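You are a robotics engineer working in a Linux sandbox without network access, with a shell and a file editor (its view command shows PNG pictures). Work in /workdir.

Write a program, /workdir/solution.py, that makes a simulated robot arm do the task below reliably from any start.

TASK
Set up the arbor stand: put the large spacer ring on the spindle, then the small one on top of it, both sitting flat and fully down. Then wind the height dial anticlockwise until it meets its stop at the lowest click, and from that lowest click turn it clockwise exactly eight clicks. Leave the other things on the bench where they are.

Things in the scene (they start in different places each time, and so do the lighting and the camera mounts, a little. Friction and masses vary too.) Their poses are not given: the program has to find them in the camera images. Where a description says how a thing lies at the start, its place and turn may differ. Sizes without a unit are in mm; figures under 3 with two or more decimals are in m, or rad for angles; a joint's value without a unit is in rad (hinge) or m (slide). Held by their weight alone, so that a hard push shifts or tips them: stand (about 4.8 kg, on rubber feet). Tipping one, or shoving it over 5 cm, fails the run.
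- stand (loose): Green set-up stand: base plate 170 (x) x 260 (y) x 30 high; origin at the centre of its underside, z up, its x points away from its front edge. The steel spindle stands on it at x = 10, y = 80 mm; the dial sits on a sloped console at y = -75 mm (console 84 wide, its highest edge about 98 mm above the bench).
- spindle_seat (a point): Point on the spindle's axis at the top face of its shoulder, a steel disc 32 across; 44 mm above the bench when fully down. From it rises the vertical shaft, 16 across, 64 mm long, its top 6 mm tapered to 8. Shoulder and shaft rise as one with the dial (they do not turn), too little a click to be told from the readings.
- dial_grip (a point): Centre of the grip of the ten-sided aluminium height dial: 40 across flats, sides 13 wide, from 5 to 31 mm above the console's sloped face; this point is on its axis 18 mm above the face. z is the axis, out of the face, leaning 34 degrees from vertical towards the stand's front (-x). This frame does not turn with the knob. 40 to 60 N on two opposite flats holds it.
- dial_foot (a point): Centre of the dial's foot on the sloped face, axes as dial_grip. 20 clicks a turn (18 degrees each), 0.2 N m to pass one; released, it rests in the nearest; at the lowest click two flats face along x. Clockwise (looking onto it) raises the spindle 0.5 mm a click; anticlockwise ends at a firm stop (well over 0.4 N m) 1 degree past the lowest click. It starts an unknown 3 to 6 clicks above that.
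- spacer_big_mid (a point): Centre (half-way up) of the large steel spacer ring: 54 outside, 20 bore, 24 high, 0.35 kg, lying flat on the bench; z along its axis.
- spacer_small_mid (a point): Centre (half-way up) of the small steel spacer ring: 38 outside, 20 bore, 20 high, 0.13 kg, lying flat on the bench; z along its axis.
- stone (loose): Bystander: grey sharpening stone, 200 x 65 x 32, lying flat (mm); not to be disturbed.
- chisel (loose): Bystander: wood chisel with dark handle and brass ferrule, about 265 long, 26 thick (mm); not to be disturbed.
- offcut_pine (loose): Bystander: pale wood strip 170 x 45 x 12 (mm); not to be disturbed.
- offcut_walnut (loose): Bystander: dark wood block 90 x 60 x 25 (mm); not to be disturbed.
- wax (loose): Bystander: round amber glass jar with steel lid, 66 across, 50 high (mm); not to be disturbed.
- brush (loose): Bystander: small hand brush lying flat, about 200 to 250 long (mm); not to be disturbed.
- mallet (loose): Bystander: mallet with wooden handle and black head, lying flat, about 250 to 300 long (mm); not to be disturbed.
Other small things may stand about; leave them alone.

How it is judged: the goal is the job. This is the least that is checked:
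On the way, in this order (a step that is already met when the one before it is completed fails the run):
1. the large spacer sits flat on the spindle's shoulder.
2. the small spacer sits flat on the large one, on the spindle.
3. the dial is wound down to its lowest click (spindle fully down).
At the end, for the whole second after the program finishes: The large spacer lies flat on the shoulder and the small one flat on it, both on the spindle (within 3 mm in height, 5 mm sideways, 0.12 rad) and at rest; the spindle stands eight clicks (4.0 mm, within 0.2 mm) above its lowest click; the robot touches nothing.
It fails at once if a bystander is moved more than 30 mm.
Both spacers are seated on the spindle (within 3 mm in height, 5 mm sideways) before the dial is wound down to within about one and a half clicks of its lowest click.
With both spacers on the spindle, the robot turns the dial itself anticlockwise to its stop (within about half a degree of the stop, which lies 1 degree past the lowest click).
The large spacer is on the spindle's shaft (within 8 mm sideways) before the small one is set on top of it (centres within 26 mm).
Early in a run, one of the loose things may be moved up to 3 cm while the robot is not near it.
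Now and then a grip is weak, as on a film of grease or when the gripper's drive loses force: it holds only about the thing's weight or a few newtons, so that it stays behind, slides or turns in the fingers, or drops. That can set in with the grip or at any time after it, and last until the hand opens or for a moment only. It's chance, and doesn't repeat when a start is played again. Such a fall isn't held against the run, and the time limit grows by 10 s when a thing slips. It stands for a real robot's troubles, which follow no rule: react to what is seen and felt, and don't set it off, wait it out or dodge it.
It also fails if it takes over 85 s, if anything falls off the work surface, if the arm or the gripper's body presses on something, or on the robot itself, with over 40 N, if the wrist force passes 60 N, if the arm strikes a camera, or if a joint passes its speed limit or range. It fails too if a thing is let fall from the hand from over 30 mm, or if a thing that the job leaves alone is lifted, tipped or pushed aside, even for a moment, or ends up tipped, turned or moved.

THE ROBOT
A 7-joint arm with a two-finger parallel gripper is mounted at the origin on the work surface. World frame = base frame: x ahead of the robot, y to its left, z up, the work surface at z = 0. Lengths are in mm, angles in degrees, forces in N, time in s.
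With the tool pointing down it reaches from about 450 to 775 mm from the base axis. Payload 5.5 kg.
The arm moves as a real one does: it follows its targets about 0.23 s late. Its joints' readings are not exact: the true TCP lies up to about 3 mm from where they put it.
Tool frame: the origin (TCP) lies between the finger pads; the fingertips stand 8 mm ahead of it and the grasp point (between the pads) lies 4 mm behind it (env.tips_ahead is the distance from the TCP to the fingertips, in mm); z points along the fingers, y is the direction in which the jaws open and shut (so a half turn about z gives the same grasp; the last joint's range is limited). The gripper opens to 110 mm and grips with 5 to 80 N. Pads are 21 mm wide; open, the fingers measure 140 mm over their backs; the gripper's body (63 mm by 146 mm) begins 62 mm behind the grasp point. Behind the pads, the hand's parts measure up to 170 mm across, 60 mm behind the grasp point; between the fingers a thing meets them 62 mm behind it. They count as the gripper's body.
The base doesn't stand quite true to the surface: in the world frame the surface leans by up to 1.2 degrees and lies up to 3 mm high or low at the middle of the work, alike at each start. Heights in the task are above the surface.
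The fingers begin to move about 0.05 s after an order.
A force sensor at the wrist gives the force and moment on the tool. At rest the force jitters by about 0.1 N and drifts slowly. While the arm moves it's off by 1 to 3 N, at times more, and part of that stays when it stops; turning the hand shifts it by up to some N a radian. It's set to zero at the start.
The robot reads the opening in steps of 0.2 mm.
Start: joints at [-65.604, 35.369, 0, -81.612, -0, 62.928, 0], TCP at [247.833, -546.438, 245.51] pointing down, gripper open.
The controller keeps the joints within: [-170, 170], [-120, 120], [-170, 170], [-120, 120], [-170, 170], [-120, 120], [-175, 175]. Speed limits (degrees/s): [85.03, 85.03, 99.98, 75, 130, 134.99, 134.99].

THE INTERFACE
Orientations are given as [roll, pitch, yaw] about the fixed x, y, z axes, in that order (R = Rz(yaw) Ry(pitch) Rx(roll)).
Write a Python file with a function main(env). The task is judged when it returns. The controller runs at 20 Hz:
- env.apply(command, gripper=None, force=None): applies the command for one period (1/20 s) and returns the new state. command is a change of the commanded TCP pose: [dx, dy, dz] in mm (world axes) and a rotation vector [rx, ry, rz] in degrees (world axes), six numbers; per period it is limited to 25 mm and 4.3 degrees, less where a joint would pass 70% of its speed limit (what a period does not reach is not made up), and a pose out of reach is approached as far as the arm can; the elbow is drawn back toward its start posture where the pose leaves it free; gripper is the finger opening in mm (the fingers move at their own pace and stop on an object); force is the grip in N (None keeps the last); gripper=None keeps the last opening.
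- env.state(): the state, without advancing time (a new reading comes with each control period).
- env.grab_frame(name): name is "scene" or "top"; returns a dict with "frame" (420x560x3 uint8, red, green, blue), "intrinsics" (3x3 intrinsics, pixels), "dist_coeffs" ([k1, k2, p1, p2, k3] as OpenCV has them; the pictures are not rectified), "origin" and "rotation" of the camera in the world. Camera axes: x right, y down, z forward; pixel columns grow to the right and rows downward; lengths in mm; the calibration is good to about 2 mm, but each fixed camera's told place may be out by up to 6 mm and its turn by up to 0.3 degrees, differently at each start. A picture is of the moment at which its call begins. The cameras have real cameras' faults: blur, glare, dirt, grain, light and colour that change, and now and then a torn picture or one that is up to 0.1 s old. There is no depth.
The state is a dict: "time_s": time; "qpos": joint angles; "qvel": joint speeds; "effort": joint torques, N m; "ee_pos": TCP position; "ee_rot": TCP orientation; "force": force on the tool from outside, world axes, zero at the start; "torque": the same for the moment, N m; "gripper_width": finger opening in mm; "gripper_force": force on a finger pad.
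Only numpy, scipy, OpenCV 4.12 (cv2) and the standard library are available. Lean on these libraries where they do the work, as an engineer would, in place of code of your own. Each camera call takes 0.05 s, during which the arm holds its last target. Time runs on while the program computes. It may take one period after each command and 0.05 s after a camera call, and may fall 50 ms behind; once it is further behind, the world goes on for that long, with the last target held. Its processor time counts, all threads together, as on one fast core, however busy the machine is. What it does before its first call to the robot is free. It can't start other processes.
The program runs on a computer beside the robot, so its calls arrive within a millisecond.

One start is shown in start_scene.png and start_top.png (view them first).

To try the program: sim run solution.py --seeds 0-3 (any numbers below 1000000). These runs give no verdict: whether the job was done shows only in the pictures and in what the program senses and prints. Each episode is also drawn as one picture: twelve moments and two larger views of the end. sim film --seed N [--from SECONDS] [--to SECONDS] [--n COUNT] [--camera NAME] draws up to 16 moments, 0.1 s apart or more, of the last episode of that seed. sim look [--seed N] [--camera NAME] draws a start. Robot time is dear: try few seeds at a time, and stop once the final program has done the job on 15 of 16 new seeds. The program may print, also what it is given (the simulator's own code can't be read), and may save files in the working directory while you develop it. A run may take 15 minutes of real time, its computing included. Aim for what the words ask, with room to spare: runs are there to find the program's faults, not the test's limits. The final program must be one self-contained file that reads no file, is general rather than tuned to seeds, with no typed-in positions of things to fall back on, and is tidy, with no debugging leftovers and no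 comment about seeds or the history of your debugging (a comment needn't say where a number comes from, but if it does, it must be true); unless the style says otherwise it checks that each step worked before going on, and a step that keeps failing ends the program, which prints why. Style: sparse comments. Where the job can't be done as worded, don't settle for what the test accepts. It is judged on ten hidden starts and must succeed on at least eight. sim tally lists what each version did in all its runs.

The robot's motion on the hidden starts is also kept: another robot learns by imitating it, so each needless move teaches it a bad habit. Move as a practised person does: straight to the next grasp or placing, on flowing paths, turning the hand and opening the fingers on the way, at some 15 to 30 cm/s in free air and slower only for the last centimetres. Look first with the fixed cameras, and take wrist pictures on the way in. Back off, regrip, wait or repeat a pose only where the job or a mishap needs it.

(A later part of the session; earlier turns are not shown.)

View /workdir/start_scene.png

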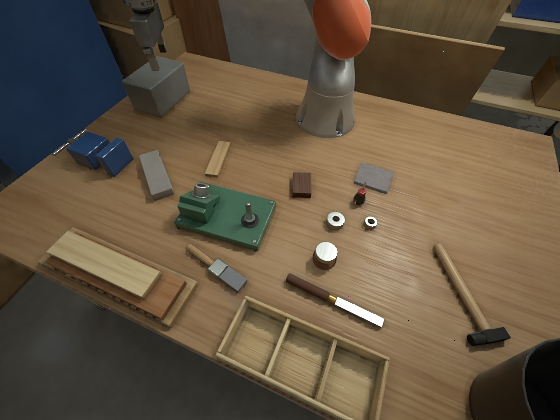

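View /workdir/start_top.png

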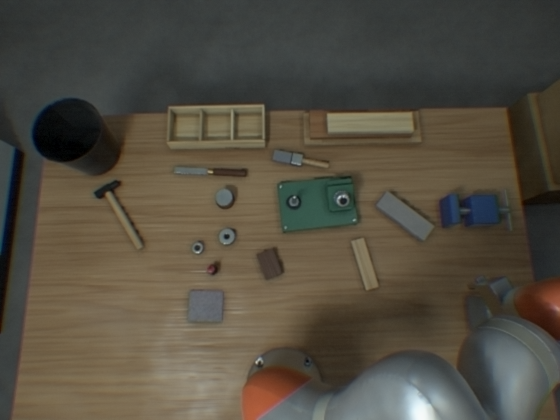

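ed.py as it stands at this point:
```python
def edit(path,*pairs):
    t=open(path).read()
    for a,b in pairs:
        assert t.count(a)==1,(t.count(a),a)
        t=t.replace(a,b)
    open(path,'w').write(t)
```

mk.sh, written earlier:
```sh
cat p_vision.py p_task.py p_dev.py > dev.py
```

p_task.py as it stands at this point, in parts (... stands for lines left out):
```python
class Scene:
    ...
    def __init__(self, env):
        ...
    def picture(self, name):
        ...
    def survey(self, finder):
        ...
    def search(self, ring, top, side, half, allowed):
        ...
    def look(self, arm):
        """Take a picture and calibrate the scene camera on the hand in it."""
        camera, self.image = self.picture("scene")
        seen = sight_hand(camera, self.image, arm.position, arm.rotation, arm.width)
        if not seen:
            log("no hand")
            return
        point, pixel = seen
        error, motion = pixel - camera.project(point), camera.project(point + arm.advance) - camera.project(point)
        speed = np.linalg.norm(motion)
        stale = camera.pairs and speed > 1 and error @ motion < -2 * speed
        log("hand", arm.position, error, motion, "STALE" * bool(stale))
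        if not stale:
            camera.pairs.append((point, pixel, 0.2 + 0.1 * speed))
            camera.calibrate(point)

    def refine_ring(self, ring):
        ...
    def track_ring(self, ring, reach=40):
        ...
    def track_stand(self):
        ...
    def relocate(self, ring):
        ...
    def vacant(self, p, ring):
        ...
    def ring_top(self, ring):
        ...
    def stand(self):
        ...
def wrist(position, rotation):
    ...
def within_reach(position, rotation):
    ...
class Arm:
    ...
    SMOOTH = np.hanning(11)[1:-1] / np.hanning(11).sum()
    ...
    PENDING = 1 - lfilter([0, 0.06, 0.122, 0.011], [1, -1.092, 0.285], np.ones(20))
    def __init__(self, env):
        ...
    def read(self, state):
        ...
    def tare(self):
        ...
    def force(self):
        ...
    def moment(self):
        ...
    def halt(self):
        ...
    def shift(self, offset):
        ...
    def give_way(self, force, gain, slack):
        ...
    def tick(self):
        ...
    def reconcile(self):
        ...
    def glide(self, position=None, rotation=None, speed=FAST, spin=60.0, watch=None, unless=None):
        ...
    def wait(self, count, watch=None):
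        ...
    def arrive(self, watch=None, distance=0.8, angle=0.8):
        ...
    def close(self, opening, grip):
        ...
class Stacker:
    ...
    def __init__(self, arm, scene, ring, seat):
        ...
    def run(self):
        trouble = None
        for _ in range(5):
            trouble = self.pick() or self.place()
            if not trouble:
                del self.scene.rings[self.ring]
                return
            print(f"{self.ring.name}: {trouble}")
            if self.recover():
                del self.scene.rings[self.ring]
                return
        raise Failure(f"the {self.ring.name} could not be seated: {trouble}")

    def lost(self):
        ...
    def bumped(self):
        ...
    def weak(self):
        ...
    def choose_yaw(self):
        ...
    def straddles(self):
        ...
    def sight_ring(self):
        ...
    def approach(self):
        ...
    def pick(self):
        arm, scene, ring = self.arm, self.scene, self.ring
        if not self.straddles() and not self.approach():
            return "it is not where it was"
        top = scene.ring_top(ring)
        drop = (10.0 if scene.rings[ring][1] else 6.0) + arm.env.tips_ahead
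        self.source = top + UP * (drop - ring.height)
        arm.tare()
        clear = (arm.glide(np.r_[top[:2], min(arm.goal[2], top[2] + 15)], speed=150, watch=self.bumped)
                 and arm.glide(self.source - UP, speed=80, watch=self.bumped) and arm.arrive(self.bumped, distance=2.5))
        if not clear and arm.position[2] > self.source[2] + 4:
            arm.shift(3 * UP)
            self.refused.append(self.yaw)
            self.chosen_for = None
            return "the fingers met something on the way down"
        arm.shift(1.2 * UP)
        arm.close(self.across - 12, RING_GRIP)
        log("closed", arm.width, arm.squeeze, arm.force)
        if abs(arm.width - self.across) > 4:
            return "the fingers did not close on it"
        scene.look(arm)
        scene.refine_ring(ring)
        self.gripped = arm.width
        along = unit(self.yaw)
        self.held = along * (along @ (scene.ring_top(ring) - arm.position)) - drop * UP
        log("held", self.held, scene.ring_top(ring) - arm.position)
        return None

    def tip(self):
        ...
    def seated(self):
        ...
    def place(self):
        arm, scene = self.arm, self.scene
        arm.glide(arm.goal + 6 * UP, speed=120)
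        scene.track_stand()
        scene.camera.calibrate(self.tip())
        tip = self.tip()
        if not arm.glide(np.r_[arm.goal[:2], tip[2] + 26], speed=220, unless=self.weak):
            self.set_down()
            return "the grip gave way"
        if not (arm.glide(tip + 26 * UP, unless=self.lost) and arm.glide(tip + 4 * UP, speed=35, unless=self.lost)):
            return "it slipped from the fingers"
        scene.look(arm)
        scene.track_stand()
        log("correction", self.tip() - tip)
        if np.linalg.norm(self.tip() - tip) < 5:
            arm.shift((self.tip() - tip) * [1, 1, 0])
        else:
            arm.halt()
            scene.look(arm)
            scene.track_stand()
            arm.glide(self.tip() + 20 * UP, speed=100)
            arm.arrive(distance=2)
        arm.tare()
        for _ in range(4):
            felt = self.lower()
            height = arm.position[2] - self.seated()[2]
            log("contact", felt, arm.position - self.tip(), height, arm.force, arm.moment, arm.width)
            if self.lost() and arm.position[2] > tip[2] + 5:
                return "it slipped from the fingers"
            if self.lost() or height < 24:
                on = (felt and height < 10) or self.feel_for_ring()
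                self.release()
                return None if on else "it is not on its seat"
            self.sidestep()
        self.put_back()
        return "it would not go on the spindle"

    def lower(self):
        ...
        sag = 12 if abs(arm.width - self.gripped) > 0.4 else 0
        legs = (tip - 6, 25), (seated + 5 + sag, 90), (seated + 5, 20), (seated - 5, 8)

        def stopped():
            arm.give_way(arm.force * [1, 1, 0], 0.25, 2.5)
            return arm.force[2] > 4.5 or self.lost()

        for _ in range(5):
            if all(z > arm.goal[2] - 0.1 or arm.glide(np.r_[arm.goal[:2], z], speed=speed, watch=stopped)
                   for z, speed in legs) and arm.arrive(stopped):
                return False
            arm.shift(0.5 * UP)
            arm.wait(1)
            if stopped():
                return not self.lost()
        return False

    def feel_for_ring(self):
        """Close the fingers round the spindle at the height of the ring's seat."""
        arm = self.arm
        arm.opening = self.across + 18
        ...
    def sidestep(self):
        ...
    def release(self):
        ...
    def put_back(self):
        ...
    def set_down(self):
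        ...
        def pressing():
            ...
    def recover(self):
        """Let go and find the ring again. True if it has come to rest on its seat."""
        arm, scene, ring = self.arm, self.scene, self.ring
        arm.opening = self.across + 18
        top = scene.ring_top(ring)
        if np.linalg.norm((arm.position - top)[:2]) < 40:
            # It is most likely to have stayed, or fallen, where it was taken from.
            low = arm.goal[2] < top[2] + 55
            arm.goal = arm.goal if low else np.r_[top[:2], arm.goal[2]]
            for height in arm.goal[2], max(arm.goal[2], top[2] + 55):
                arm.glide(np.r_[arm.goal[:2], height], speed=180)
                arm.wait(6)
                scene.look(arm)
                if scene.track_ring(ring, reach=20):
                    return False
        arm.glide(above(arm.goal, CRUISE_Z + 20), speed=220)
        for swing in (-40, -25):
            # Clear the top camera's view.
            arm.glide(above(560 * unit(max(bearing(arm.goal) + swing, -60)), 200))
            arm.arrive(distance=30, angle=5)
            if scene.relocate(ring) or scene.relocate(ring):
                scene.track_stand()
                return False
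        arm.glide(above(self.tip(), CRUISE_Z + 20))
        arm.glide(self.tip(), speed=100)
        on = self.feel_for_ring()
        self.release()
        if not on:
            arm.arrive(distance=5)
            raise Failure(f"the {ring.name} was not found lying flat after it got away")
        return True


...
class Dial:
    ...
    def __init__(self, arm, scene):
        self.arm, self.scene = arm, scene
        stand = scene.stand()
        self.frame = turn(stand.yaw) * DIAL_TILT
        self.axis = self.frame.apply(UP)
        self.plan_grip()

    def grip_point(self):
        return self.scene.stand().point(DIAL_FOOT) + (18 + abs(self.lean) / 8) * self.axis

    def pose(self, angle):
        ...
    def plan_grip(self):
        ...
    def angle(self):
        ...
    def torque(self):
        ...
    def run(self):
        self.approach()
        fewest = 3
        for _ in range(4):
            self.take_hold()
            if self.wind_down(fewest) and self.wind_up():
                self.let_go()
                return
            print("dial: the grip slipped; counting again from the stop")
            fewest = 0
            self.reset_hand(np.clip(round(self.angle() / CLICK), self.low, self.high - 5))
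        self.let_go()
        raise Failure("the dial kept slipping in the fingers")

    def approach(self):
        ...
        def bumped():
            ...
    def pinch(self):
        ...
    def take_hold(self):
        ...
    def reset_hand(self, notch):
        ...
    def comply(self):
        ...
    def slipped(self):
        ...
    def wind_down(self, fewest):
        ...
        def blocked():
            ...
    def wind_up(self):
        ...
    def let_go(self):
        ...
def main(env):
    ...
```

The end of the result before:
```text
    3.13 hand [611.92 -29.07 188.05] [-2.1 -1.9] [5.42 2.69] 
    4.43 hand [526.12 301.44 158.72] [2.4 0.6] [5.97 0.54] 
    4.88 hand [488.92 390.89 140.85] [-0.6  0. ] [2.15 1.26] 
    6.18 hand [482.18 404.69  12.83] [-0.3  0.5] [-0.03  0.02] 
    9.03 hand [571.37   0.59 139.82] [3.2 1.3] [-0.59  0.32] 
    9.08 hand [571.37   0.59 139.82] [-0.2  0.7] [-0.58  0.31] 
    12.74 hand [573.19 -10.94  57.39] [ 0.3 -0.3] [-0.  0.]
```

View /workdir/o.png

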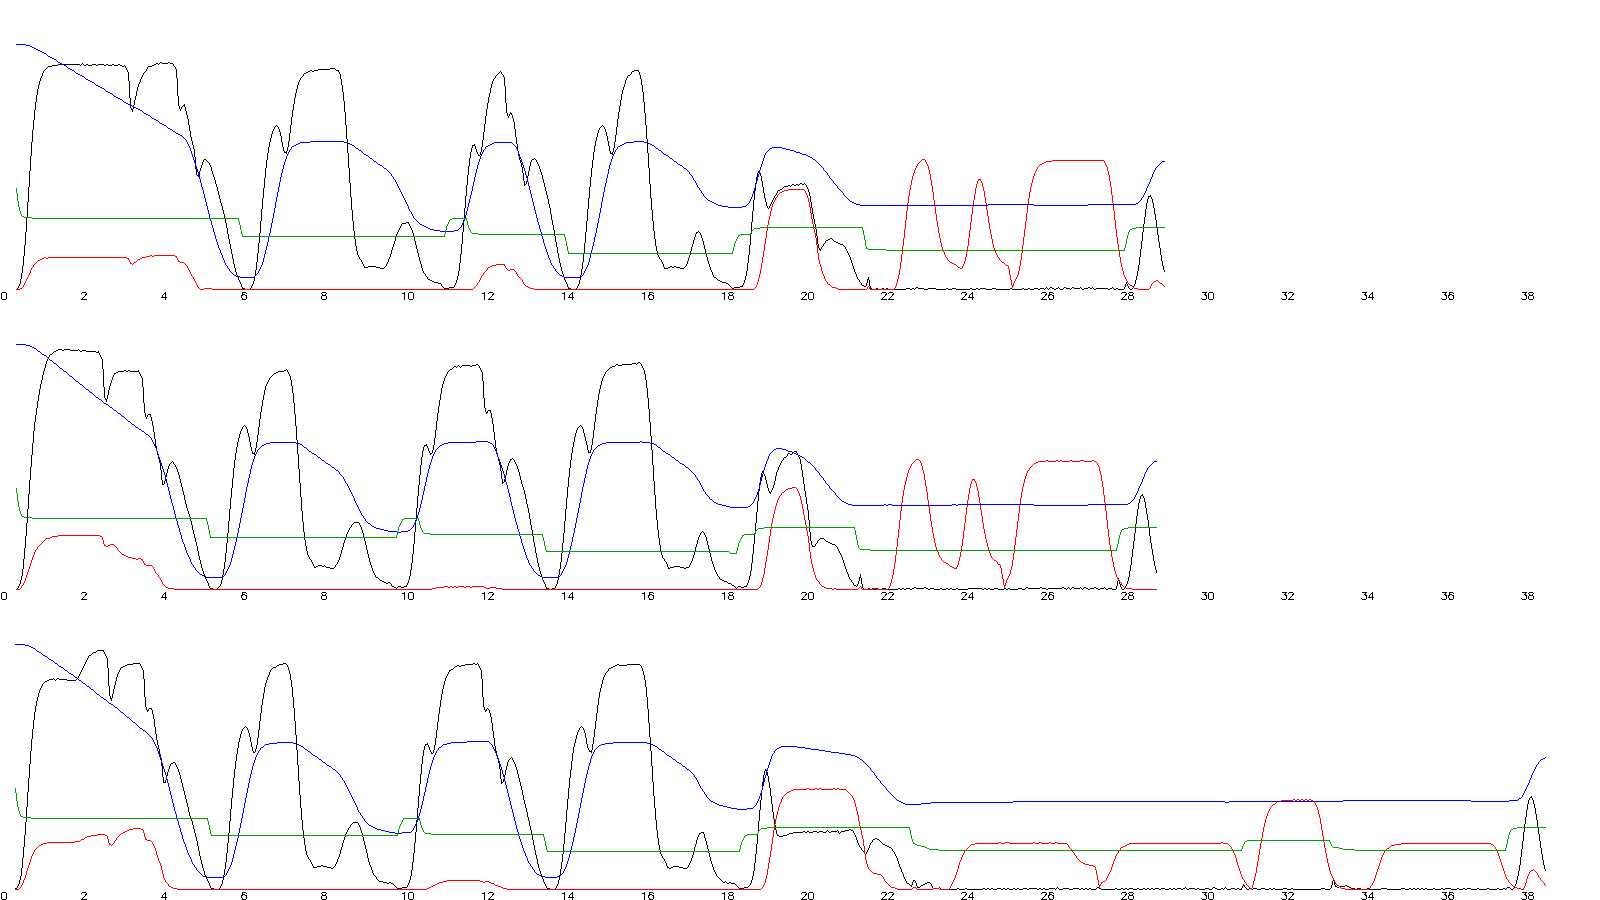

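```bash
cd /workdir; python3 - <<'E'
from ed import edit
edit('p_task.py',
('''        stale = camera.pairs and speed > 1 and error @ motion < -2 * speed
        log("hand", arm.position, error, motion, "STALE" * bool(stale))
        if not stale:
            camera.pairs.append((point, pixel, 0.2 + 0.1 * speed))
            camera.calibrate(point)
''','''        # An old picture shows a moving hand behind its place: this picture, or the only one before it.
        ahead = error @ motion / speed if speed > 1 and camera.pairs else 0
        log("hand", arm.position, error, motion, "STALE" * bool(abs(ahead) > 2))
        if ahead < -2.5:
            return
        if ahead > 2 and len(camera.pairs) == 1:
            camera.pairs.clear()
        camera.pairs.append((point, pixel, 0.2 + 0.1 * speed))
        camera.calibrate(point)
'''),
('''        return self.scene.stand().point(DIAL_FOOT) + (18 + abs(self.lean) / 8) * self.axis
''','''        # Centring by force finds the dial some 2 mm further up the slope than the camera puts it.
        return self.scene.stand().point(DIAL_FOOT) + self.frame.apply([2, 0, 18 + abs(self.lean) / 8])
'''),
('''                self.release()
                return None if on else''','''                self.release()
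                return None if on else'''),
('''        trouble = None
        for _ in range(5):
            trouble = self.pick() or self.place()
            if not trouble:
                del self.scene.rings[self.ring]
                return
            print(f"{self.ring.name}: {trouble}")
            if self.recover():
                del self.scene.rings[self.ring]
                return
''','''        for _ in range(5):
            trouble = self.pick() or self.place()
            if trouble:
                print(f"{self.ring.name}: {trouble}")
            if not trouble or self.recover():
                print(f"{self.ring.name}: felt on its seat")
                del self.scene.rings[self.ring]
                return
'''),
('''        self.approach()
        fewest = 3
        for _ in range(4):
            self.take_hold()
            if self.wind_down(fewest) and self.wind_up():
                self.let_go()
                return
''','''        self.approach()
        fewest = 3
        for _ in range(4):
            self.take_hold()
            start = self.notch
            if self.wind_down(fewest):
                print(f"dial: stop felt {self.notch - start} clicks down, at {-self.torque():.2f} N m")
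                if self.wind_up():
                    self.let_go()
                    return
'''),
('''        self.axis = self.frame.apply(UP)
''','''        self.axis = self.frame.apply(UP)
        self.notch, self.clamped = None, None
'''),
)
E
cat > fin.sh <<'E'
cat p_vision.py p_task.py | sed 's/^        else: log.*//' | grep -v -E '^\s*log\(' > solution.py
E
sh mk.sh; sh fin.sh; python3 -m pyflakes solution.py 2>/dev/null; awk 'length>120{print FILENAME": "FNR}' solution.py; cat solution.py | head -330
```

```bash
cd /workdir; tail -n +331 solution.py
```

```text
"""Stack two spacer rings on the arbor stand's spindle, then set its height dial.

Units are mm, degrees, N, N m and s.
"""
import itertools
from collections import deque, namedtuple

import cv2
import numpy as np
from scipy.optimize import least_squares
from scipy.signal import lfilter
from scipy.spatial.transform import Rotation

cv2.setNumThreads(1)

Ring = namedtuple("Ring", "name radius height")
LARGE = Ring("large spacer", 27.0, 24.0)
SMALL = Ring("small spacer", 19.0, 20.0)
BORE = 10.0

# Stand frame. The dial's foot was measured in the camera pictures.
PLATE = np.array([85.0, 130.0, 30.0])
MARKS = np.array([[10.0, 80.0, 70.0], [10.0, -75.0, 70.0]])
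SPINDLE = np.array([10.0, 80.0, 0.0])
SEAT_Z, SHAFT = 46.2, 64.0
DIAL_FOOT = np.array([0.0, -75.0, 72.0])
DIAL_TILT = Rotation.from_euler("y", -34, degrees=True)
DIAL_FLATS, CLICK, STOP, CLICKS_UP = 40.0, 18.0, 1.0, 8

# Tool frame: the hand's outline as it shows in the pictures.
BODY = np.array([[-24.0, -72.6, -142.5], [24.0, 72.6, -72.3]])
FINGER = np.array([[-8.5, 0.0, -20.0], [8.5, 14.5, 8.0]])

WORK_CENTRE, WORK_HALF = np.array([560.0, 40.0]), np.array([300.0, 480.0])
UP = np.array([0.0, 0.0, 1.0])

# The elbow's limit keeps the wrist at least 411 mm from the shoulder.
SHOULDER, WRIST_TO_TCP, WRIST_MIN = 360 * UP, 275.5, 417.0
# Fitted to the sensor's readings: its distance from the TCP in m, the hand's weight times its lever.
SENSOR_TO_TCP, HAND_MOMENT = 0.206, 1.495
PERIOD, FAST, CRUISE_Z = 0.05, 280.0, 150.0
RING_GRIP, DIAL_GRIP, STOP_TORQUE = 15.0, 48.0, 0.5


class Failure(Exception):
    pass


def bench(p):
    """Height of the work surface under p, as measured by touch."""
    return -2.0 + 0.005 * (p[..., 0] - 550) + 0.004 * (p[..., 1] - 100)


def above(p, height):
    return np.array([p[0], p[1], bench(p) + height])


def turn(degrees):
    return Rotation.from_euler("z", degrees, degrees=True)


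def unit(degrees):
    a = np.radians(degrees)
    return np.stack([np.cos(a), np.sin(a), 0 * a], -1)


def bearing(v):
    return np.degrees(np.arctan2(v[1], v[0]))


def downward(yaw):
    return Rotation.from_euler("xyz", [180, 0, yaw], degrees=True)


# ---------------------------------------------------------------- vision

class Camera:
    def __init__(self, shot):
        self.K, self.dist = np.array(shot["intrinsics"]), np.array(shot["dist_coeffs"])
        self.told = np.array(shot["origin"]), Rotation.from_euler("xyz", shot["rotation"], degrees=True)
        self.pairs = []
        self.correct(np.zeros(6))

    def correct(self, error):
        self.error = error
        self.origin = self.told[0] + error[:3]
        self.R = (Rotation.from_rotvec(error[3:], degrees=True) * self.told[1]).as_matrix()

    def calibrate(self, place):
        """Refit the camera's pose to the known points it has seen, most closely to those near a place."""
        if not self.pairs:
            return
        points, pixels, sigmas = (np.array(v) for v in zip(*self.pairs))
        sigmas = sigmas + np.linalg.norm((points - place)[:, :2], axis=1) / 200
        spread = np.array([4, 4, 4, 0.25, 0.25, 0.25])

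        def residual(x):
            self.correct(x * spread)
            return np.r_[((self.project(points) - pixels) / sigmas[:, None]).ravel(), 0.7 * x]

        self.correct(spread * least_squares(residual, self.error / spread, loss="soft_l1", max_nfev=10).x)

    def project(self, points):
        local = (np.reshape(points, (-1, 3)) - self.origin) @ self.R
        pixels = cv2.projectPoints(local, np.zeros(3), np.zeros(3), self.K, self.dist)[0]
        return pixels.reshape(np.shape(points)[:-1] + (2,))

    def ray(self, pixel):
        return self.R @ np.append(cv2.undistortPoints(np.float64([[pixel]]), self.K, self.dist), 1)

    def locate(self, pixel, height):
        ray, p = self.ray(pixel), WORK_CENTRE
        for _ in range(3):
            p = self.origin + ray * (bench(p) + height - self.origin[2]) / ray[2]
        return p


class Plan:
    """A picture redrawn as a plan of the plane at some height; columns along x, rows along y."""

    def __init__(self, camera, image, centre, half, height, step):
        self.corner, self.step, self.height = np.asarray(centre)[:2] - half, step, height
        start = self.point((0, 0))
        frame = np.c_[self.point((1, 0)) - start, self.point((0, 1)) - start, start - camera.origin]
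        size = tuple(int(2 * h / step) + 1 for h in np.broadcast_to(half, 2))
        maps = cv2.initUndistortRectifyMap(camera.K, camera.dist, np.linalg.inv(camera.R.T @ frame),
                                           np.eye(3), size, cv2.CV_32FC1)
        self.image = cv2.remap(image, *maps, cv2.INTER_LINEAR, borderMode=cv2.BORDER_REPLICATE)

    def point(self, cell):
        return above(self.corner + self.step * np.asarray(cell), self.height)

    def cell(self, points):
        return (np.asarray(points)[..., :2] - self.corner) / self.step


def sample(image, pixels):
    flat = np.float32(pixels).reshape(-1, pixels.shape[-2], 2)
    values = cv2.remap(image, flat, None, cv2.INTER_LINEAR, borderMode=cv2.BORDER_REPLICATE)
    return values.reshape(pixels.shape[:-1] + image.shape[2:])


class Edges:
    """Colour contrast across each of some image segments, as they slide along their normals."""

    def __init__(self, image, segments, reach, blur=1.0):
        along = segments[:, 1] - segments[:, 0]
        self.normal = along[:, ::-1] * [1, -1] / (np.linalg.norm(along, axis=1, keepdims=True) + 1e-9)
        self.span = int(6 * reach) + 4
        points = segments[:, :1] + along[:, None] * np.linspace(0.1, 0.9, 5)[:, None]
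        offsets = np.arange(-self.span - 2, self.span + 3) / 4
        profile = sample(image, points[:, :, None] + self.normal[:, None, None] * offsets[:, None]).mean(1)
        contrast = np.linalg.norm(profile[:, 4:] - profile[:, :-4], axis=2)
        strength = cv2.GaussianBlur(np.sqrt(contrast), (0, 0), blur, sigmaY=0.01)
        strength /= np.median(strength) + 1e-6
        self.strength = cv2.resize(strength, None, fx=5, fy=1, interpolation=cv2.INTER_CUBIC)

    def at(self, slides):
        columns = np.clip(5 * self.span + 2.5 + 20 * slides, 0, self.strength.shape[1] - 1)
        return np.take_along_axis(self.strength, columns.astype(int), 1)

    def best(self, jacobian, extents, steps):
        """Grid search, coarse then fine, for parameters that slide the segments by jacobian @ x."""
        x = np.zeros(len(steps))
        for extents, steps in (extents, steps), (steps, np.divide(steps, 5)):
            ticks = [step * np.arange(-round(e / step), round(e / step) + 1) for e, step in zip(extents, steps)]
            grid = x + np.stack(np.meshgrid(*ticks), -1).reshape(-1, len(x))
            scores = self.at(np.einsum("ij,kj->ik", jacobian, grid))
            best = scores.sum(0).argmax()
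            x = grid[best]
        return x, scores[:, best]


def match_edges(image, segments, reach):
    """Shift (pixels) that lays the segments on colour edges, and each one's contrast there."""
    edges = Edges(image, segments, reach)
    return edges.best(edges.normal, (reach, reach), (0.5, 0.5))


def line(start, end):
    points = np.linspace(start, end, max(1, round(np.linalg.norm(np.subtract(end, start)) / 20)) + 1)
    return np.stack([points[:-1], points[1:]], 1)


def circle(centre, radius, count):
    points = centre + radius * unit(np.linspace(0, 360, count + 1))
    return np.stack([points[:-1], points[1:]], 1)


def box_edges(low, high, eye):
    """Short pieces of the edges of a box that face the eye."""
    pieces = []
    for axis in range(3):
        others = [a for a in range(3) if a != axis]
        for sides in itertools.product((0, 1), repeat=2):
            if any(eye[a] > high[a] if s else eye[a] < low[a] for a, s in zip(others, sides)):
                ends = np.array([low, high])
                ends[:, others] = [(low, high)[s][a] for a, s in zip(others, sides)]
                pieces += list(line(*ends))
    return pieces


def sight_hand(camera, image, position, rotation, width):
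    """The middle of the hand and the pixel at which it shows, or None."""
    eye = rotation.inv().apply(camera.origin - position)
    finger = FINGER + [0, width / 2, 0]
    boxes = BODY, finger, np.sort(finger * [1, -1, 1], axis=0)
    edges = np.array([piece for box in boxes for piece in box_edges(*box, eye)])
    shift, contrast = match_edges(image, camera.project(edges @ rotation.as_matrix().T + position), 7)
    middle = position + rotation.apply([0, 0, -75])
    return (middle, camera.project(middle) + shift) if np.median(contrast) > 1.3 else None


def ring_candidates(camera, image, ring, centre, half, base):
    """Places where a bright, even face surrounds a dark bore."""
    plan = Plan(camera, image, centre, np.add(half, 30), base + ring.height, 2.5)
    level = np.log(plan.image.mean(2) + 10)
    distance = 2.5 * np.hypot(*np.mgrid[-12:13, -12:13])

    def mean(values, inner, outer):
        mask = np.float32((distance >= inner) & (distance <= outer))
        return cv2.filter2D(values, -1, mask / mask.sum())

    face = mean(level, BORE + 2.5, ring.radius - 2.5)
    unevenness = np.sqrt(np.maximum(mean(level ** 2, BORE + 2.5, ring.radius - 2.5) - face ** 2, 0))
    score = ((face - mean(level, 0, BORE - 2.5)) / (unevenness + 0.05))[12:-12, 12:-12]
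    rows, columns = np.nonzero((score == cv2.dilate(score, np.ones((9, 9)))) & (score > 1))
    order = np.argsort(-score[rows, columns])
    return [plan.point((columns[i] + 12, rows[i] + 12)) for i in order]


def find_rings(camera, image, ring, centre, half, base=0.0, count=2):
    """Likeness and pixel of the centre of the top face for what may be the ring, best first."""
    found = []
    for guess in ring_candidates(camera, image, ring, centre, half, base)[:count]:
        outline = np.r_[circle(guess, ring.radius, 20), circle(guess, BORE, 10)]
        pixel = camera.project(guess) + match_edges(image, camera.project(outline), 1.5)[0]
        found.append((ring_likeness(camera, image, ring, camera.locate(pixel, base + ring.height)), pixel))
    return sorted((f for f in found if f[0] > 1.2), key=lambda f: -f[0])


def ring_likeness(camera, image, ring, centre):
    """How far bore and surroundings differ from the face, against the face's own spread."""
    radii = np.array([4, BORE + 4, (BORE + ring.radius) / 2, ring.radius - 4, ring.radius + 4.5])
    colours = sample(image, camera.project(centre + radii[:, None, None] * unit(np.arange(0, 360, 15))))
    face = np.median(colours[1:4], axis=(0, 1))
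    gaps = np.linalg.norm(colours - face, axis=2)
    spread = gaps[1:4].mean() + 0.03 * face.mean() + 1
    return min(np.median(gaps[0]), np.percentile(gaps[4], 25)) / spread


class Stand(namedtuple("Stand", "centre yaw")):
    def point(self, local):
        p = local @ turn(self.yaw).as_matrix().T + [*self.centre, 0]
        return p + np.multiply.outer(bench(p), UP)

    def moved(self, x):
        return Stand(self.centre + x[:2], self.yaw + x[2])

    def covers(self, p, margin=0.0):
        return np.all(np.abs(turn(-self.yaw).apply([*(p[:2] - self.centre), 0])[:2]) < PLATE[:2] + margin)


def rough_stand(camera, image):
    plan = Plan(camera, image, WORK_CENTRE, WORK_HALF, PLATE[2], 3.0)
    red, green, blue = cv2.split(cv2.GaussianBlur(plan.image, (0, 0), 1))
    greenness = np.where(green > 0.9 * blue, (green - red) / (green + red + 10), -1)
    peak = cv2.blur(greenness, (25, 25)).max()
    mask = cv2.morphologyEx(np.uint8(greenness > 0.3 * peak), cv2.MORPH_OPEN, np.ones((3, 3)))
    contours = cv2.findContours(mask, cv2.RETR_EXTERNAL, cv2.CHAIN_APPROX_SIMPLE)[0]
    if not contours:
        return None
    centre, size, angle = cv2.minAreaRect(max(contours, key=cv2.contourArea))
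    if np.abs(np.sort(size) * plan.step / 2 - PLATE[:2]).max() > 25:
        return None
    return Stand(plan.point(centre)[:2], (angle + 90 * (size[0] > size[1]) + 90) % 180 - 90)


def stand_outline():
    """Edges of plate, console, spindle and dial that face the scene camera, as measured in its pictures."""
    back, front, left, right, top = 84.2, -82.6, 129.0, -127.3, PLATE[2]
    dial_top = np.r_[circle(31 * UP, 20.5, 10), circle(31 * UP, 12.5, 6)] @ DIAL_TILT.as_matrix().T + DIAL_FOOT
    return np.concatenate([
        line([back, -120, top], [back, 120, top]), line([front, -50, top], [front, 120, top]),
        line([-78, left, top], [78, left, top]), line([55, right, top], [78, right, top]),
        line([0, -33, top], [35, -33, top]), line([36, -110, top], [36, -40, top]),
        circle(SPINDLE + 31 * UP, 27.3, 10), circle(SPINDLE + SEAT_Z * UP, 16, 8), dial_top])


def stand_contrast(camera, image, stand):
    pixels = camera.project(stand.point(stand_outline()))
    return Edges(image, pixels, 4).at(np.zeros((len(pixels), 1))).mean()


def match_stand(camera, image, stand):
    """The pose near the given one that lays the stand's outline on the picture."""
    outline = stand_outline()
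    for reach, blur, extents, steps in (16, 2.5, (33, 33, 8), (3, 3, 2)), (4, 1.0, (5, 5, 2), (1, 1, 0.5)):
        pixels = camera.project(stand.point(outline))
        edges = Edges(image, pixels, reach, blur)
        moved = [camera.project(stand.moved(x).point(outline)) - pixels for x in np.eye(3)]
        jacobian = np.stack([(m.mean(1) * edges.normal).sum(1) for m in moved], 1)
        stand = stand.moved(edges.best(jacobian, extents, steps)[0])
    return stand


def clear_yaw(camera, image, ring, top, preferred, refused):
    """Hand yaw near the preferred one that keeps fingers and body off the ring's neighbours."""
    plan = Plan(camera, image, top, 120.0, top[2] - bench(top) - 5, 2.0)
    colour = np.log(cv2.GaussianBlur(plan.image, (0, 0), 1) + 10)
    colour -= np.median(colour[::3, ::3], axis=(0, 1))
    tint = np.linalg.norm(colour - colour.mean(2, keepdims=True), axis=2)
    clutter = np.clip(np.maximum(tint / 0.1, np.abs(colour.mean(2)) / 0.3) - 0.7, 0, 1)
    yaws = preferred + np.arange(-90, 91, 10)
    cost = 0.06 * np.abs(yaws - preferred) / 90 + sum(np.abs(yaws - yaw) < 30 for yaw in refused)
    for near, far, half, weight in ((10, 27, 14, 1.0), (27, 37, 20, 0.4), (37, 65, 32, 0.15)):
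        out, side = np.meshgrid(ring.radius + np.linspace(near, far, 8), np.linspace(-half, half, 9))
        out, side = np.r_[out, -out].reshape(-1, 1), np.r_[side, side].reshape(-1, 1)
        points = top + out * unit(yaws + 90)[:, None] + side * unit(yaws)[:, None]
        cost += weight * sample(clutter, plan.cell(points)).mean(1)
    return yaws[cost.argmin()]


class Scene:
    """What the cameras have seen, kept as pixels so that it gains from each recalibration."""

    def __init__(self, env):
        self.env, self.cameras = env, {}
        self.rings, self.marks, self.ties = {}, None, []
        for finder in "top", "top", "scene", "top", "scene":
```

```text
            if self.survey(finder):
                return
        raise Failure("the stand and both spacers were not found in the pictures")

    def picture(self, name):
        shot = self.env.grab_frame(name)
        if name not in self.cameras:
            self.cameras[name] = Camera(shot)
        return self.cameras[name], np.float32(shot["frame"])

    def survey(self, finder):
        top, side = self.picture(finder), self.picture("scene")
        self.camera, self.image = side
        rough = rough_stand(*top) or rough_stand(*side)
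        if not rough:
            return False
        stand = match_stand(*side, rough)
        if stand_contrast(*side, stand) < 1.5 or np.linalg.norm(stand.centre - rough.centre) > 25:
            return False
        self.rings, self.marks, self.ties = {}, self.camera.project(stand.point(MARKS)), []
        for ring in LARGE, SMALL:
            pair = self.search(ring, top, side, 25, lambda p: not stand.covers(p, 15))
            if not pair:
                return False
            self.rings[ring] = pair[1], 0.0
            if finder == "top":
                self.ties.append((*pair, ring.height))
        return True

    def search(self, ring, top, side, half, allowed):
        """The ring's pixels in the top and the scene picture, or None."""
        pairs = []
        for likeness, pixel in find_rings(*top, ring, WORK_CENTRE, WORK_HALF, count=6):
            p = top[0].locate(pixel, ring.height)
            if allowed(p) and self.vacant(p, ring):
                pairs += [(likeness * other, (pixel, match)) for other, match in find_rings(*side, ring, p, half)]
        return max(pairs, key=lambda pair: pair[0], default=(0, None))[1]

    def look(self, arm):
        """Take a picture and calibrate the scene camera on the hand in it."""
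        camera, self.image = self.picture("scene")
        seen = sight_hand(camera, self.image, arm.position, arm.rotation, arm.width)
        if not seen:
            return
        point, pixel = seen
        error, motion = pixel - camera.project(point), camera.project(point + arm.advance) - camera.project(point)
        speed = np.linalg.norm(motion)
        # An old picture shows a moving hand behind its place: this picture, or the only one before it.
        ahead = error @ motion / speed if speed > 1 and camera.pairs else 0
        if ahead < -2.5:
            return
        if ahead > 2 and len(camera.pairs) == 1:
            camera.pairs.clear()
        camera.pairs.append((point, pixel, 0.2 + 0.1 * speed))
        camera.calibrate(point)

    def refine_ring(self, ring):
        """Fit the outline again where the ring is already known to be."""
        top = self.ring_top(ring)
        outline = self.camera.project(np.r_[circle(top, ring.radius, 20), circle(top, BORE, 10)])
        shift, contrast = match_edges(self.image, outline, 2)
        if np.median(contrast) > 1.5:
            pixel, base = self.rings[ring]
            self.rings[ring] = pixel + shift, base

    def track_ring(self, ring, reach=40):
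        known, base = self.ring_top(ring), self.rings[ring][1]
        for likeness, pixel in find_rings(self.camera, self.image, ring, known, reach, base):
            p = self.camera.locate(pixel, base + ring.height)
            if self.vacant(p, ring) and (likeness > 1.7 or np.linalg.norm(p - known) < 6):
                self.rings[ring] = pixel, base
                return True
        return False

    def track_stand(self):
        """Take a new pose for the stand only if it fits the picture clearly better."""
        view, known = (self.camera, self.image), self.stand()
        found = match_stand(*view, rough_stand(*view) or known)
        if stand_contrast(*view, found) > 1.08 * stand_contrast(*view, known):
            self.marks = self.camera.project(found.point(MARKS))

    def relocate(self, ring):
        """Find a fallen ring and the height of what it lies on, with both cameras."""
        top, side = self.picture("top"), self.picture("scene")
        _, self.image = side
        top[0].pairs = [(self.camera.locate(pixel, height), seen, 0.3) for seen, pixel, height in self.ties]
        top[0].calibrate(self.ring_top(ring))
        fixed = self.stand().point(np.array([SPINDLE, DIAL_FOOT]))
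        pair = self.search(ring, top, side, 55, lambda p: np.linalg.norm((fixed - p)[:, :2], axis=1).min() > 38)
        if not pair:
            return False
        bases = np.arange(0.0, 60.0)
        gaps = [np.linalg.norm(top[0].locate(pair[0], b + ring.height) - side[0].locate(pair[1], b + ring.height))
                for b in bases]
        if min(gaps) > 8:
            return False
        base = bases[np.argmin(gaps)]
        self.rings[ring] = pair[1], next(b for b in (0.0, PLATE[2], base) if abs(b - base) < 6)
        return True

    def vacant(self, p, ring):
        """Whether p is clear of the other ring."""
        return all(np.linalg.norm(p - self.ring_top(other)) > 22 for other in self.rings if other != ring)

    def ring_top(self, ring):
        pixel, base = self.rings[ring]
        return self.camera.locate(pixel, base + ring.height)

    def stand(self):
        spindle, dial = (self.camera.locate(pixel, mark[2]) for pixel, mark in zip(self.marks, MARKS))
        yaw = bearing(spindle - dial) - 90
        return Stand(((spindle + dial) / 2 - turn(yaw).apply(MARKS.mean(0)))[:2], yaw)


# ---------------------------------------------------------------- motion

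def wrist(position, rotation):
    return position - WRIST_TO_TCP * rotation.apply(UP) - SHOULDER


def within_reach(position, rotation):
    """Lean the hand about the TCP as far as the elbow's limit needs."""
    for _ in range(2):
        w = wrist(position, rotation)
        lack = WRIST_MIN - np.linalg.norm(w)
        if lack > 0:
            axis = np.cross(w / np.linalg.norm(w), rotation.apply(UP))
            rotation = Rotation.from_rotvec(axis * lack / (WRIST_TO_TCP * (axis @ axis))) * rotation
    return rotation


class Arm:
    """Leads the TCP along straight legs; a moving average rounds their corners."""

    SMOOTH = np.hanning(11)[1:-1] / np.hanning(11).sum()
    # Share of a step still to be made, by periods since it was sent; fitted to the arm's response.
    PENDING = 1 - lfilter([0, 0.06, 0.122, 0.011], [1, -1.092, 0.285], np.ones(20))

    def __init__(self, env):
        self.env, self.forces = env, deque(maxlen=6)
        self.opening, self.grip = None, None
        self.steps = deque(np.zeros((len(self.PENDING), 6)), maxlen=len(self.PENDING))
        self.position = np.array(env.state()["ee_pos"])
        self.read(env.state())
        self.sent = self.position, self.rotation
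        self.halt()
        self.tare()

    def read(self, state):
        self.time = state["time_s"]
        self.advance, self.position = state["ee_pos"] - self.position, np.array(state["ee_pos"])
        self.rotation = Rotation.from_euler("xyz", state["ee_rot"], degrees=True)
        self.width, self.squeeze = state["gripper_width"], state["gripper_force"]
        along = self.rotation.apply(UP)
        moment = state["torque"] - np.cross(along, SENSOR_TO_TCP * state["force"] - HAND_MOMENT * UP)
        self.forces.append(np.r_[state["force"], moment])

    def tare(self):
        self.zero = np.mean(self.forces, 0)

    @property
    def force(self):
        return (self.forces[-1] - self.zero)[:3]

    @property
    def moment(self):
        """About the TCP."""
        return (self.forces[-1] - self.zero)[3:]

    def halt(self):
        """Drop what is left of the motion and stay where the hand is."""
        self.goal, self.aim = self.position.copy(), self.rotation
        self.trail = np.tile(np.r_[self.goal, self.aim.as_quat()], (len(self.SMOOTH), 1))

    def shift(self, offset):
        """Move the whole path at once."""
        self.goal = self.goal + offset
        self.trail[:, :3] += offset

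    def give_way(self, force, gain, slack):
        size = np.linalg.norm(force)
        if size > slack:
            self.shift(force / size * min(gain * (size - slack), 10.0) * PERIOD)

    def tick(self):
        quat = self.aim.as_quat()
        self.trail = np.vstack([self.trail[1:], np.r_[self.goal, quat * np.sign(quat @ self.trail[-1, 3:])]])
        pose = self.SMOOTH @ self.trail
        rotation = within_reach(pose[:3], Rotation.from_quat(pose[3:]))
        step, spin = pose[:3] - self.sent[0], (rotation * self.sent[1].inv()).as_rotvec(degrees=True)
        step *= min(1, 16 / (np.linalg.norm(step) + 1e-9))
        spin *= min(1, 4 / (np.linalg.norm(spin) + 1e-9))
        self.sent = self.sent[0] + step, Rotation.from_rotvec(spin, degrees=True) * self.sent[1]
        state = self.env.apply([*step, *spin], self.opening, self.grip)
        self.steps.extendleft([np.zeros(6)] * (round((state["time_s"] - self.time) / PERIOD) - 1))
        self.steps.appendleft(np.r_[step, spin])
        self.read(state)
        self.reconcile()

    def reconcile(self):
        """The controller cuts steps short at its speed limits: find from the readings what it kept."""
        steps = np.array(self.steps)
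        pending = self.PENDING @ steps
        position, rotation = self.sent
        if self.squeeze < 1 or np.abs(steps[:, :2]).max() > 2.5:
            position = position + 0.2 * (self.position + pending[:3] - position)
        kept = Rotation.from_rotvec(pending[3:], degrees=True) * self.rotation
        self.sent = position, Rotation.from_rotvec(0.2 * (kept * rotation.inv()).as_rotvec()) * rotation

    def glide(self, position=None, rotation=None, speed=FAST, spin=60.0, watch=None, unless=None):
        """Lead on to a pose, the hand trailing behind. False if watch() halted it or unless() let it run out."""
        offset = np.zeros(3) if position is None else position - self.goal
        start = self.aim
        swing = np.zeros(3) if rotation is None else (rotation * start.inv()).as_rotvec(degrees=True)
        count = max(1, round(max(np.linalg.norm(offset) / speed, np.linalg.norm(swing) / spin) / PERIOD))
        for i in range(1, count + 1):
            self.goal = self.goal + offset / count
            self.aim = Rotation.from_rotvec(swing * i / count, degrees=True) * start
            if not self.wait(1, watch) or (unless and unless()):
                return False
        return True

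    def wait(self, count, watch=None):
        for _ in range(count):
            self.tick()
            if watch and watch():
                self.halt()
                return False
        return True

    def arrive(self, watch=None, distance=0.8, angle=0.8):
        """Let the hand catch up with the lead. False if watch() halted it."""
        for _ in range(24):
            aim = within_reach(self.goal, self.aim)
            if (np.linalg.norm(self.goal - self.position) < distance
                    and np.degrees((aim * self.rotation.inv()).magnitude()) < angle):
                return True
            if not self.wait(1, watch):
                return False
        if np.linalg.norm(self.goal - self.position) > distance + 5:
            raise Failure("the arm did not reach its target")
        return True

    def close(self, opening, grip):
        self.opening, self.grip = opening, grip
        self.wait(2)
        for _ in range(20):
            before = self.width
            self.tick()
            if self.squeeze > 0.8 * grip or abs(self.width - before) < 0.3:
                break


# ---------------------------------------------------------------- spacers

class Stacker:
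    """Takes one ring from where it lies to its seat on the spindle."""

    def __init__(self, arm, scene, ring, seat):
        self.arm, self.scene, self.ring, self.seat = arm, scene, ring, seat
        self.across = 2 * ring.radius
        self.yaw, self.chosen_for, self.refused = None, None, []
        self.source, self.gripped = None, None
        self.held = -(6 + arm.env.tips_ahead) * UP

    def run(self):
        for _ in range(5):
            trouble = self.pick() or self.place()
            if trouble:
                print(f"{self.ring.name}: {trouble}")
            if not trouble or self.recover():
                print(f"{self.ring.name}: felt on its seat")
                del self.scene.rings[self.ring]
                return
        raise Failure(f"the {self.ring.name} could not be seated: {trouble}")

    def lost(self):
        return self.arm.width < self.across - 6

    def bumped(self):
        return self.arm.force[2] > 8

    def weak(self):
        return self.arm.squeeze < RING_GRIP / 2

    def choose_yaw(self):
        """Choose the grasp's direction, anew whenever the ring has moved."""
        scene = self.scene
        top = scene.ring_top(self.ring)
        if self.chosen_for is None or np.linalg.norm(top - self.chosen_for) > 12:
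            facing = 180 + bearing(scene.camera.origin - (top + scene.stand().point(SPINDLE)) / 2)
            self.yaw = clear_yaw(scene.camera, scene.image, self.ring, top, facing, self.refused)
            self.chosen_for = top

    def straddles(self):
        offset = self.arm.goal - self.scene.ring_top(self.ring)
        return self.chosen_for is not None and np.hypot(*offset[:2]) < 5 and offset[2] < 60

    def sight_ring(self):
        self.scene.look(self.arm)
        seen = self.scene.track_ring(self.ring)
        self.choose_yaw()
        return seen

    def approach(self):
        """Come over the ring, looking at it and at the hand on the way. False if it is not seen."""
        arm, scene, ring = self.arm, self.scene, self.ring
        scene.camera.calibrate(scene.ring_top(ring))
        scene.track_ring(ring)
        self.choose_yaw()
        arm.opening = self.across + 18
        over = above(scene.ring_top(ring), CRUISE_Z)
        if arm.goal[2] < scene.ring_top(ring)[2] + 40:
            arm.glide(np.r_[arm.goal[:2], scene.ring_top(ring)[2] + 50], speed=180)
        if abs(bearing(over) - bearing(arm.goal)) > 60:
            # Swing round the base in an arc, then judge the grasp from a fresh picture.
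            start, yaw = arm.goal, arm.aim.as_euler("xyz", degrees=True)[2] % 360
            for u in np.linspace(0.1, 0.7, 7):
                radius = (1 - u) * np.hypot(*start[:2]) + u * np.hypot(*over[:2])
                point = radius * unit((1 - u) * bearing(start) + u * bearing(over))
                arm.glide(point + UP * ((1 - u) * start[2] + u * over[2]), downward(yaw + u * (self.yaw - yaw)))
            self.chosen_for = None
            self.sight_ring()
        if np.linalg.norm((over - arm.goal)[:2]) > 40:
            arm.glide(above(scene.ring_top(ring), CRUISE_Z), downward(self.yaw))
            self.sight_ring()
        top, yaw = scene.ring_top(ring), self.yaw
        arm.glide(top + 50 * UP, downward(yaw), speed=200)
        for _ in range(4):
            if self.sight_ring():
                if np.linalg.norm(scene.ring_top(ring) - top) > 8 or self.yaw != yaw:
                    arm.glide(scene.ring_top(ring) + 50 * UP, downward(self.yaw), speed=120)
                return True
            arm.wait(3)
        return False

    def pick(self):
        arm, scene, ring = self.arm, self.scene, self.ring
        if not self.straddles() and not self.approach():
            return "it is not where it was"
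        top = scene.ring_top(ring)
        drop = (10.0 if scene.rings[ring][1] else 6.0) + arm.env.tips_ahead
        self.source = top + UP * (drop - ring.height)
        arm.tare()
        clear = (arm.glide(np.r_[top[:2], min(arm.goal[2], top[2] + 15)], speed=150, watch=self.bumped)
                 and arm.glide(self.source - UP, speed=80, watch=self.bumped) and arm.arrive(self.bumped, distance=2.5))
        if not clear and arm.position[2] > self.source[2] + 4:
            arm.shift(3 * UP)
            self.refused.append(self.yaw)
            self.chosen_for = None
            return "the fingers met something on the way down"
        arm.shift(1.2 * UP)
        arm.close(self.across - 12, RING_GRIP)
        if abs(arm.width - self.across) > 4:
            return "the fingers did not close on it"
        scene.look(arm)
        scene.refine_ring(ring)
        self.gripped = arm.width
        along = unit(self.yaw)
        self.held = along * (along @ (scene.ring_top(ring) - arm.position)) - drop * UP
        return None

    def tip(self):
        """Where the TCP is when the ring's bore meets the spindle's tip."""
        return self.scene.stand().point(SPINDLE + UP * (SEAT_Z + SHAFT)) - self.held

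    def seated(self):
        return self.tip() + UP * (self.seat - SEAT_Z - SHAFT)

    def place(self):
        arm, scene = self.arm, self.scene
        arm.glide(arm.goal + 6 * UP, speed=120)
        scene.track_stand()
        scene.camera.calibrate(self.tip())
        tip = self.tip()
        if not arm.glide(np.r_[arm.goal[:2], tip[2] + 26], speed=220, unless=self.weak):
            self.set_down()
            return "the grip gave way"
        if not (arm.glide(tip + 26 * UP, unless=self.lost) and arm.glide(tip + 4 * UP, speed=35, unless=self.lost)):
            return "it slipped from the fingers"
        scene.look(arm)
        scene.track_stand()
        if np.linalg.norm(self.tip() - tip) < 5:
            arm.shift((self.tip() - tip) * [1, 1, 0])
        else:
            arm.halt()
            scene.look(arm)
            scene.track_stand()
            arm.glide(self.tip() + 20 * UP, speed=100)
            arm.arrive(distance=2)
        arm.tare()
        for _ in range(4):
            felt = self.lower()
            height = arm.position[2] - self.seated()[2]
            if self.lost() and arm.position[2] > tip[2] + 5:
                return "it slipped from the fingers"
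            if self.lost() or height < 24:
                on = (felt and height < 10) or self.feel_for_ring()
                self.release()
                return None if on else "it is not on its seat"
            self.sidestep()
        self.put_back()
        return "it would not go on the spindle"

    def lower(self):
        """Go down over the spindle, yielding sideways. True if something came to bear the ring."""
        arm = self.arm
        tip, seated = self.tip()[2], self.seated()[2]
        # A change of width shows that the ring has shifted in the fingers and may hang lower.
        sag = 12 if abs(arm.width - self.gripped) > 0.4 else 0
        legs = (tip - 6, 25), (seated + 5 + sag, 90), (seated + 5, 20), (seated - 5, 8)

        def stopped():
            arm.give_way(arm.force * [1, 1, 0], 0.25, 2.5)
            return arm.force[2] > 4.5 or self.lost()

        for _ in range(5):
            if all(z > arm.goal[2] - 0.1 or arm.glide(np.r_[arm.goal[:2], z], speed=speed, watch=stopped)
                   for z, speed in legs) and arm.arrive(stopped):
                return False
            arm.shift(0.5 * UP)
            arm.wait(1)
            if stopped():
                return not self.lost()
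        return False

    def feel_for_ring(self):
        """Close the fingers round the spindle at the height of the ring's seat."""
        arm = self.arm
        arm.opening = self.across + 18
        arm.wait(4)
        arm.tare()
        if not (arm.glide(self.seated(), speed=60, watch=self.bumped) and arm.arrive(self.bumped, distance=1.5)):
            return False
        arm.close(self.across - 12, 8.0)
        return abs(arm.width - self.across) < 4

    def sidestep(self):
        """Bring the bore nearer to where the spindle's tip was felt."""
        arm = self.arm
        force, moment = arm.force, arm.moment
        if np.hypot(*force[:2]) > 0.4 * force[2]:
            step = 2.5 * force * [1, 1, 0] / np.hypot(*force[:2])
        else:
            lever = 1000 * moment - self.held[2] * np.cross(UP, force)
            touch = (np.cross(UP, lever) / force[2] - self.held) * [1, 1, 0]
            step = 6 * touch / np.linalg.norm(touch)
        arm.glide(arm.goal + 3 * UP, speed=30)
        arm.glide(arm.goal + step, speed=30)
        arm.wait(3)

    def release(self):
        arm = self.arm
        arm.opening = self.across + 18
        arm.wait(2)
        self.scene.look(arm)
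        arm.glide(above(arm.goal, CRUISE_Z), speed=220)

    def put_back(self):
        """Setting the ring down where it came from also levels it."""
        arm = self.arm
        arm.glide(arm.goal + 30 * UP, speed=150)
        if arm.glide(np.r_[self.source[:2], arm.goal[2]], unless=self.lost):
            self.set_down()

    def set_down(self):
        arm = self.arm

        def pressing():
            return arm.force[2] > 20

        if self.lost():
            return
        arm.grip = 8.0
        arm.goal = np.r_[self.source[:2], min(arm.goal[2], arm.position[2] + 25)]
        if (arm.glide(self.source + UP * min(20, arm.goal[2] - self.source[2]), speed=200, unless=self.lost)
                and arm.glide(self.source, speed=50, watch=pressing, unless=self.lost)):
            arm.arrive(pressing, distance=1.5)

    def recover(self):
        """Let go and find the ring again. True if it has come to rest on its seat."""
        arm, scene, ring = self.arm, self.scene, self.ring
        arm.opening = self.across + 18
        top = scene.ring_top(ring)
        if np.linalg.norm((arm.position - top)[:2]) < 40:
            # It is most likely to have stayed, or fallen, where it was taken from.
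            low = arm.goal[2] < top[2] + 55
            arm.goal = arm.goal if low else np.r_[top[:2], arm.goal[2]]
            for height in arm.goal[2], max(arm.goal[2], top[2] + 55):
                arm.glide(np.r_[arm.goal[:2], height], speed=180)
                arm.wait(6)
                scene.look(arm)
                if scene.track_ring(ring, reach=20):
                    return False
        arm.glide(above(arm.goal, CRUISE_Z + 20), speed=220)
        for swing in (-40, -25):
            # Clear the top camera's view.
            arm.glide(above(560 * unit(max(bearing(arm.goal) + swing, -60)), 200))
            arm.arrive(distance=30, angle=5)
            if scene.relocate(ring) or scene.relocate(ring):
                scene.track_stand()
                return False
        arm.glide(above(self.tip(), CRUISE_Z + 20))
        arm.glide(self.tip(), speed=100)
        on = self.feel_for_ring()
        self.release()
        if not on:
            arm.arrive(distance=5)
            raise Failure(f"the {ring.name} was not found lying flat after it got away")
        return True


# ---------------------------------------------------------------- dial

class Dial:
    """Hand angles are about the dial's axis, anticlockwise; a notch is such an angle in clicks."""

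    def __init__(self, arm, scene):
        self.arm, self.scene = arm, scene
        stand = scene.stand()
        self.frame = turn(stand.yaw) * DIAL_TILT
        self.axis = self.frame.apply(UP)
        self.notch, self.clamped = None, None
        self.plan_grip()

    def grip_point(self):
        # Centring by force finds the dial some 2 mm further up the slope than the camera puts it.
        return self.scene.stand().point(DIAL_FOOT) + self.frame.apply([2, 0, 18 + abs(self.lean) / 8])

    def pose(self, angle):
        return self.frame * Rotation.from_euler("xyz", [180, self.lean, angle], degrees=True)

    def plan_grip(self):
        """Lean the hand about its jaw axis only as far as the elbow needs for a long stroke."""
        notches = np.arange(2, 17)
        for self.lean in np.arange(0.0, -29.0, -2.0):
            point = self.grip_point()
            fits = [n for n in notches if all(np.linalg.norm(wrist(point, self.pose(n * CLICK + d))) > WRIST_MIN + 3
                                              for d in (-2, 5))]
            if len(fits) >= 8 and fits[-1] - fits[0] < len(fits):
                self.low, self.high = fits[0], fits[-1]
                # A leaning hand swings the whole arm, which holds its path only when slow.
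                self.spin = 65 / (1 + abs(self.lean) / 9)
                return
        raise Failure("the dial is out of the arm's reach")

    def angle(self):
        jaw = (self.frame.inv() * self.arm.rotation).apply([0, 1, 0])
        return (bearing(jaw) + 90) % 360

    def torque(self):
        return self.arm.moment @ self.axis

    def run(self):
        self.approach()
        fewest = 3
        for _ in range(4):
            self.take_hold()
            start = self.notch
            if self.wind_down(fewest):
                print(f"dial: stop felt {self.notch - start} clicks down, at {-self.torque():.2f} N m")
                if self.wind_up():
                    self.let_go()
                    return
            print("dial: the grip slipped; counting again from the stop")
            fewest = 0
            self.reset_hand(np.clip(round(self.angle() / CLICK), self.low, self.high - 5))
        self.let_go()
        raise Failure("the dial kept slipping in the fingers")

    def approach(self):
        arm = self.arm
        self.notch = min(self.high - 7, max(self.low + 5, 8))
        arm.opening = DIAL_FLATS + 22
        arm.glide(self.grip_point() + 58 * self.axis, self.pose(self.notch * CLICK), speed=220, spin=50)
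        arm.glide(self.grip_point() + 30 * self.axis, speed=80)
        self.scene.look(arm)
        arm.tare()

        def bumped():
            return np.linalg.norm(arm.force) > 10

        if not (arm.glide(self.grip_point(), speed=55, watch=bumped) and arm.arrive(bumped, distance=1.2, angle=1.5)):
            self.let_go()
            raise Failure("the fingers met something on the way to the dial")

    def pinch(self):
        """Close lightly and centre the hand on the dial."""
        arm = self.arm
        arm.tare()
        arm.opening, arm.grip = DIAL_FLATS - 10, 8.0
        jaw = arm.rotation.apply([0, 1, 0])
        widths = deque([np.inf], maxlen=3)
        for _ in range(40):
            arm.tick()
            push = arm.force @ jaw
            arm.give_way(push * jaw, 0.6 if arm.width > DIAL_FLATS + 3 else 0.2, 1.0)
            self.comply()
            widths.append(arm.width)
            if np.ptp(widths) < 0.3 and abs(push) < 4:
                break

    def take_hold(self):
        """Grip two flats; if the fingers land on corners, the flats lie one click further."""
        for step in (1, -1, 1, -1):
            self.pinch()
            if abs(self.arm.width - DIAL_FLATS) < 1.0:
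                self.arm.grip = DIAL_GRIP
                self.arm.wait(2, self.comply)
                self.clamped = self.arm.width
                return
            self.reset_hand(self.notch + step)
        self.let_go()
        raise Failure("the fingers found no flats on the dial")

    def reset_hand(self, notch):
        arm = self.arm
        arm.opening = DIAL_FLATS + 10
        arm.wait(2)
        arm.glide(rotation=self.pose(notch * CLICK), spin=max(self.spin, 45))
        arm.arrive(distance=2, angle=2)
        self.notch = notch

    def comply(self):
        self.arm.give_way(self.arm.force, 0.15, 1.5)

    def slipped(self):
        self.comply()
        return abs(self.arm.width - self.clamped) > 1.0 or self.arm.squeeze < DIAL_GRIP / 2

    def wind_down(self, fewest):
        """Turn to the stop, slowing at each notch that may be the lowest. False after a slip."""
        arm = self.arm

        def blocked():
            return self.slipped() or self.torque() < -STOP_TORQUE

        # At the lowest click the flats lie under the jaws at odd notches only.
        notch = self.notch + fewest + (self.notch + fewest + 1) % 2
        for _ in range(9):
            if notch > self.high:
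                back = 2 * ((self.notch - self.low) // 2)
                arm.glide(rotation=self.pose(self.notch * CLICK), spin=self.spin)
                arm.arrive(self.comply, distance=2, angle=1.5)
                self.reset_hand(self.notch - back)
                self.take_hold()
                notch = self.notch + 1 + self.notch % 2
            near = max(notch * CLICK - 4, self.notch * CLICK)
            if not (arm.glide(rotation=self.pose(near), spin=self.spin, watch=blocked)
                    and arm.glide(rotation=self.pose(notch * CLICK + 5), spin=12, watch=blocked)
                    and arm.wait(3, blocked)):
                self.notch = round(self.angle() / CLICK)
                at_stop = self.notch % 2 and abs(self.angle() - self.notch * CLICK - STOP) < 4
                return at_stop and not self.slipped()
            self.notch, notch = notch, notch + 2
        self.let_go()
        raise Failure("the dial's stop was not felt")

    def wind_up(self):
        """Turn eight clicks from the lowest. False after a slip."""
        arm, left = self.arm, CLICKS_UP
        arm.wait(1, self.comply)
        while True:
            stroke = min(left, self.notch - self.low)
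            self.notch, left = self.notch - stroke, left - stroke
            if not (arm.glide(rotation=self.pose(self.notch * CLICK), spin=self.spin, watch=self.slipped)
                    and arm.arrive(self.slipped, distance=2, angle=1.5)):
                return False
            if not left:
                return True
            notch = self.notch + left + left % 2
            self.reset_hand(notch)
            self.take_hold()
            if self.notch != notch:
                return False

    def let_go(self):
        arm = self.arm
        arm.opening = DIAL_FLATS + 22
        arm.wait(2)
        arm.glide(arm.goal + 55 * self.axis, speed=150)
        arm.arrive(distance=3, angle=3)


def main(env):
    try:
        arm, scene = Arm(env), Scene(env)
        Stacker(arm, scene, LARGE, SEAT_Z).run()
        Stacker(arm, scene, SMALL, SEAT_Z + LARGE.height).run()
        Dial(arm, scene).run()
        print("done: both spacers seated, dial eight clicks above its lowest")
    except Failure as why:
        print(f"stopped: {why}")
```

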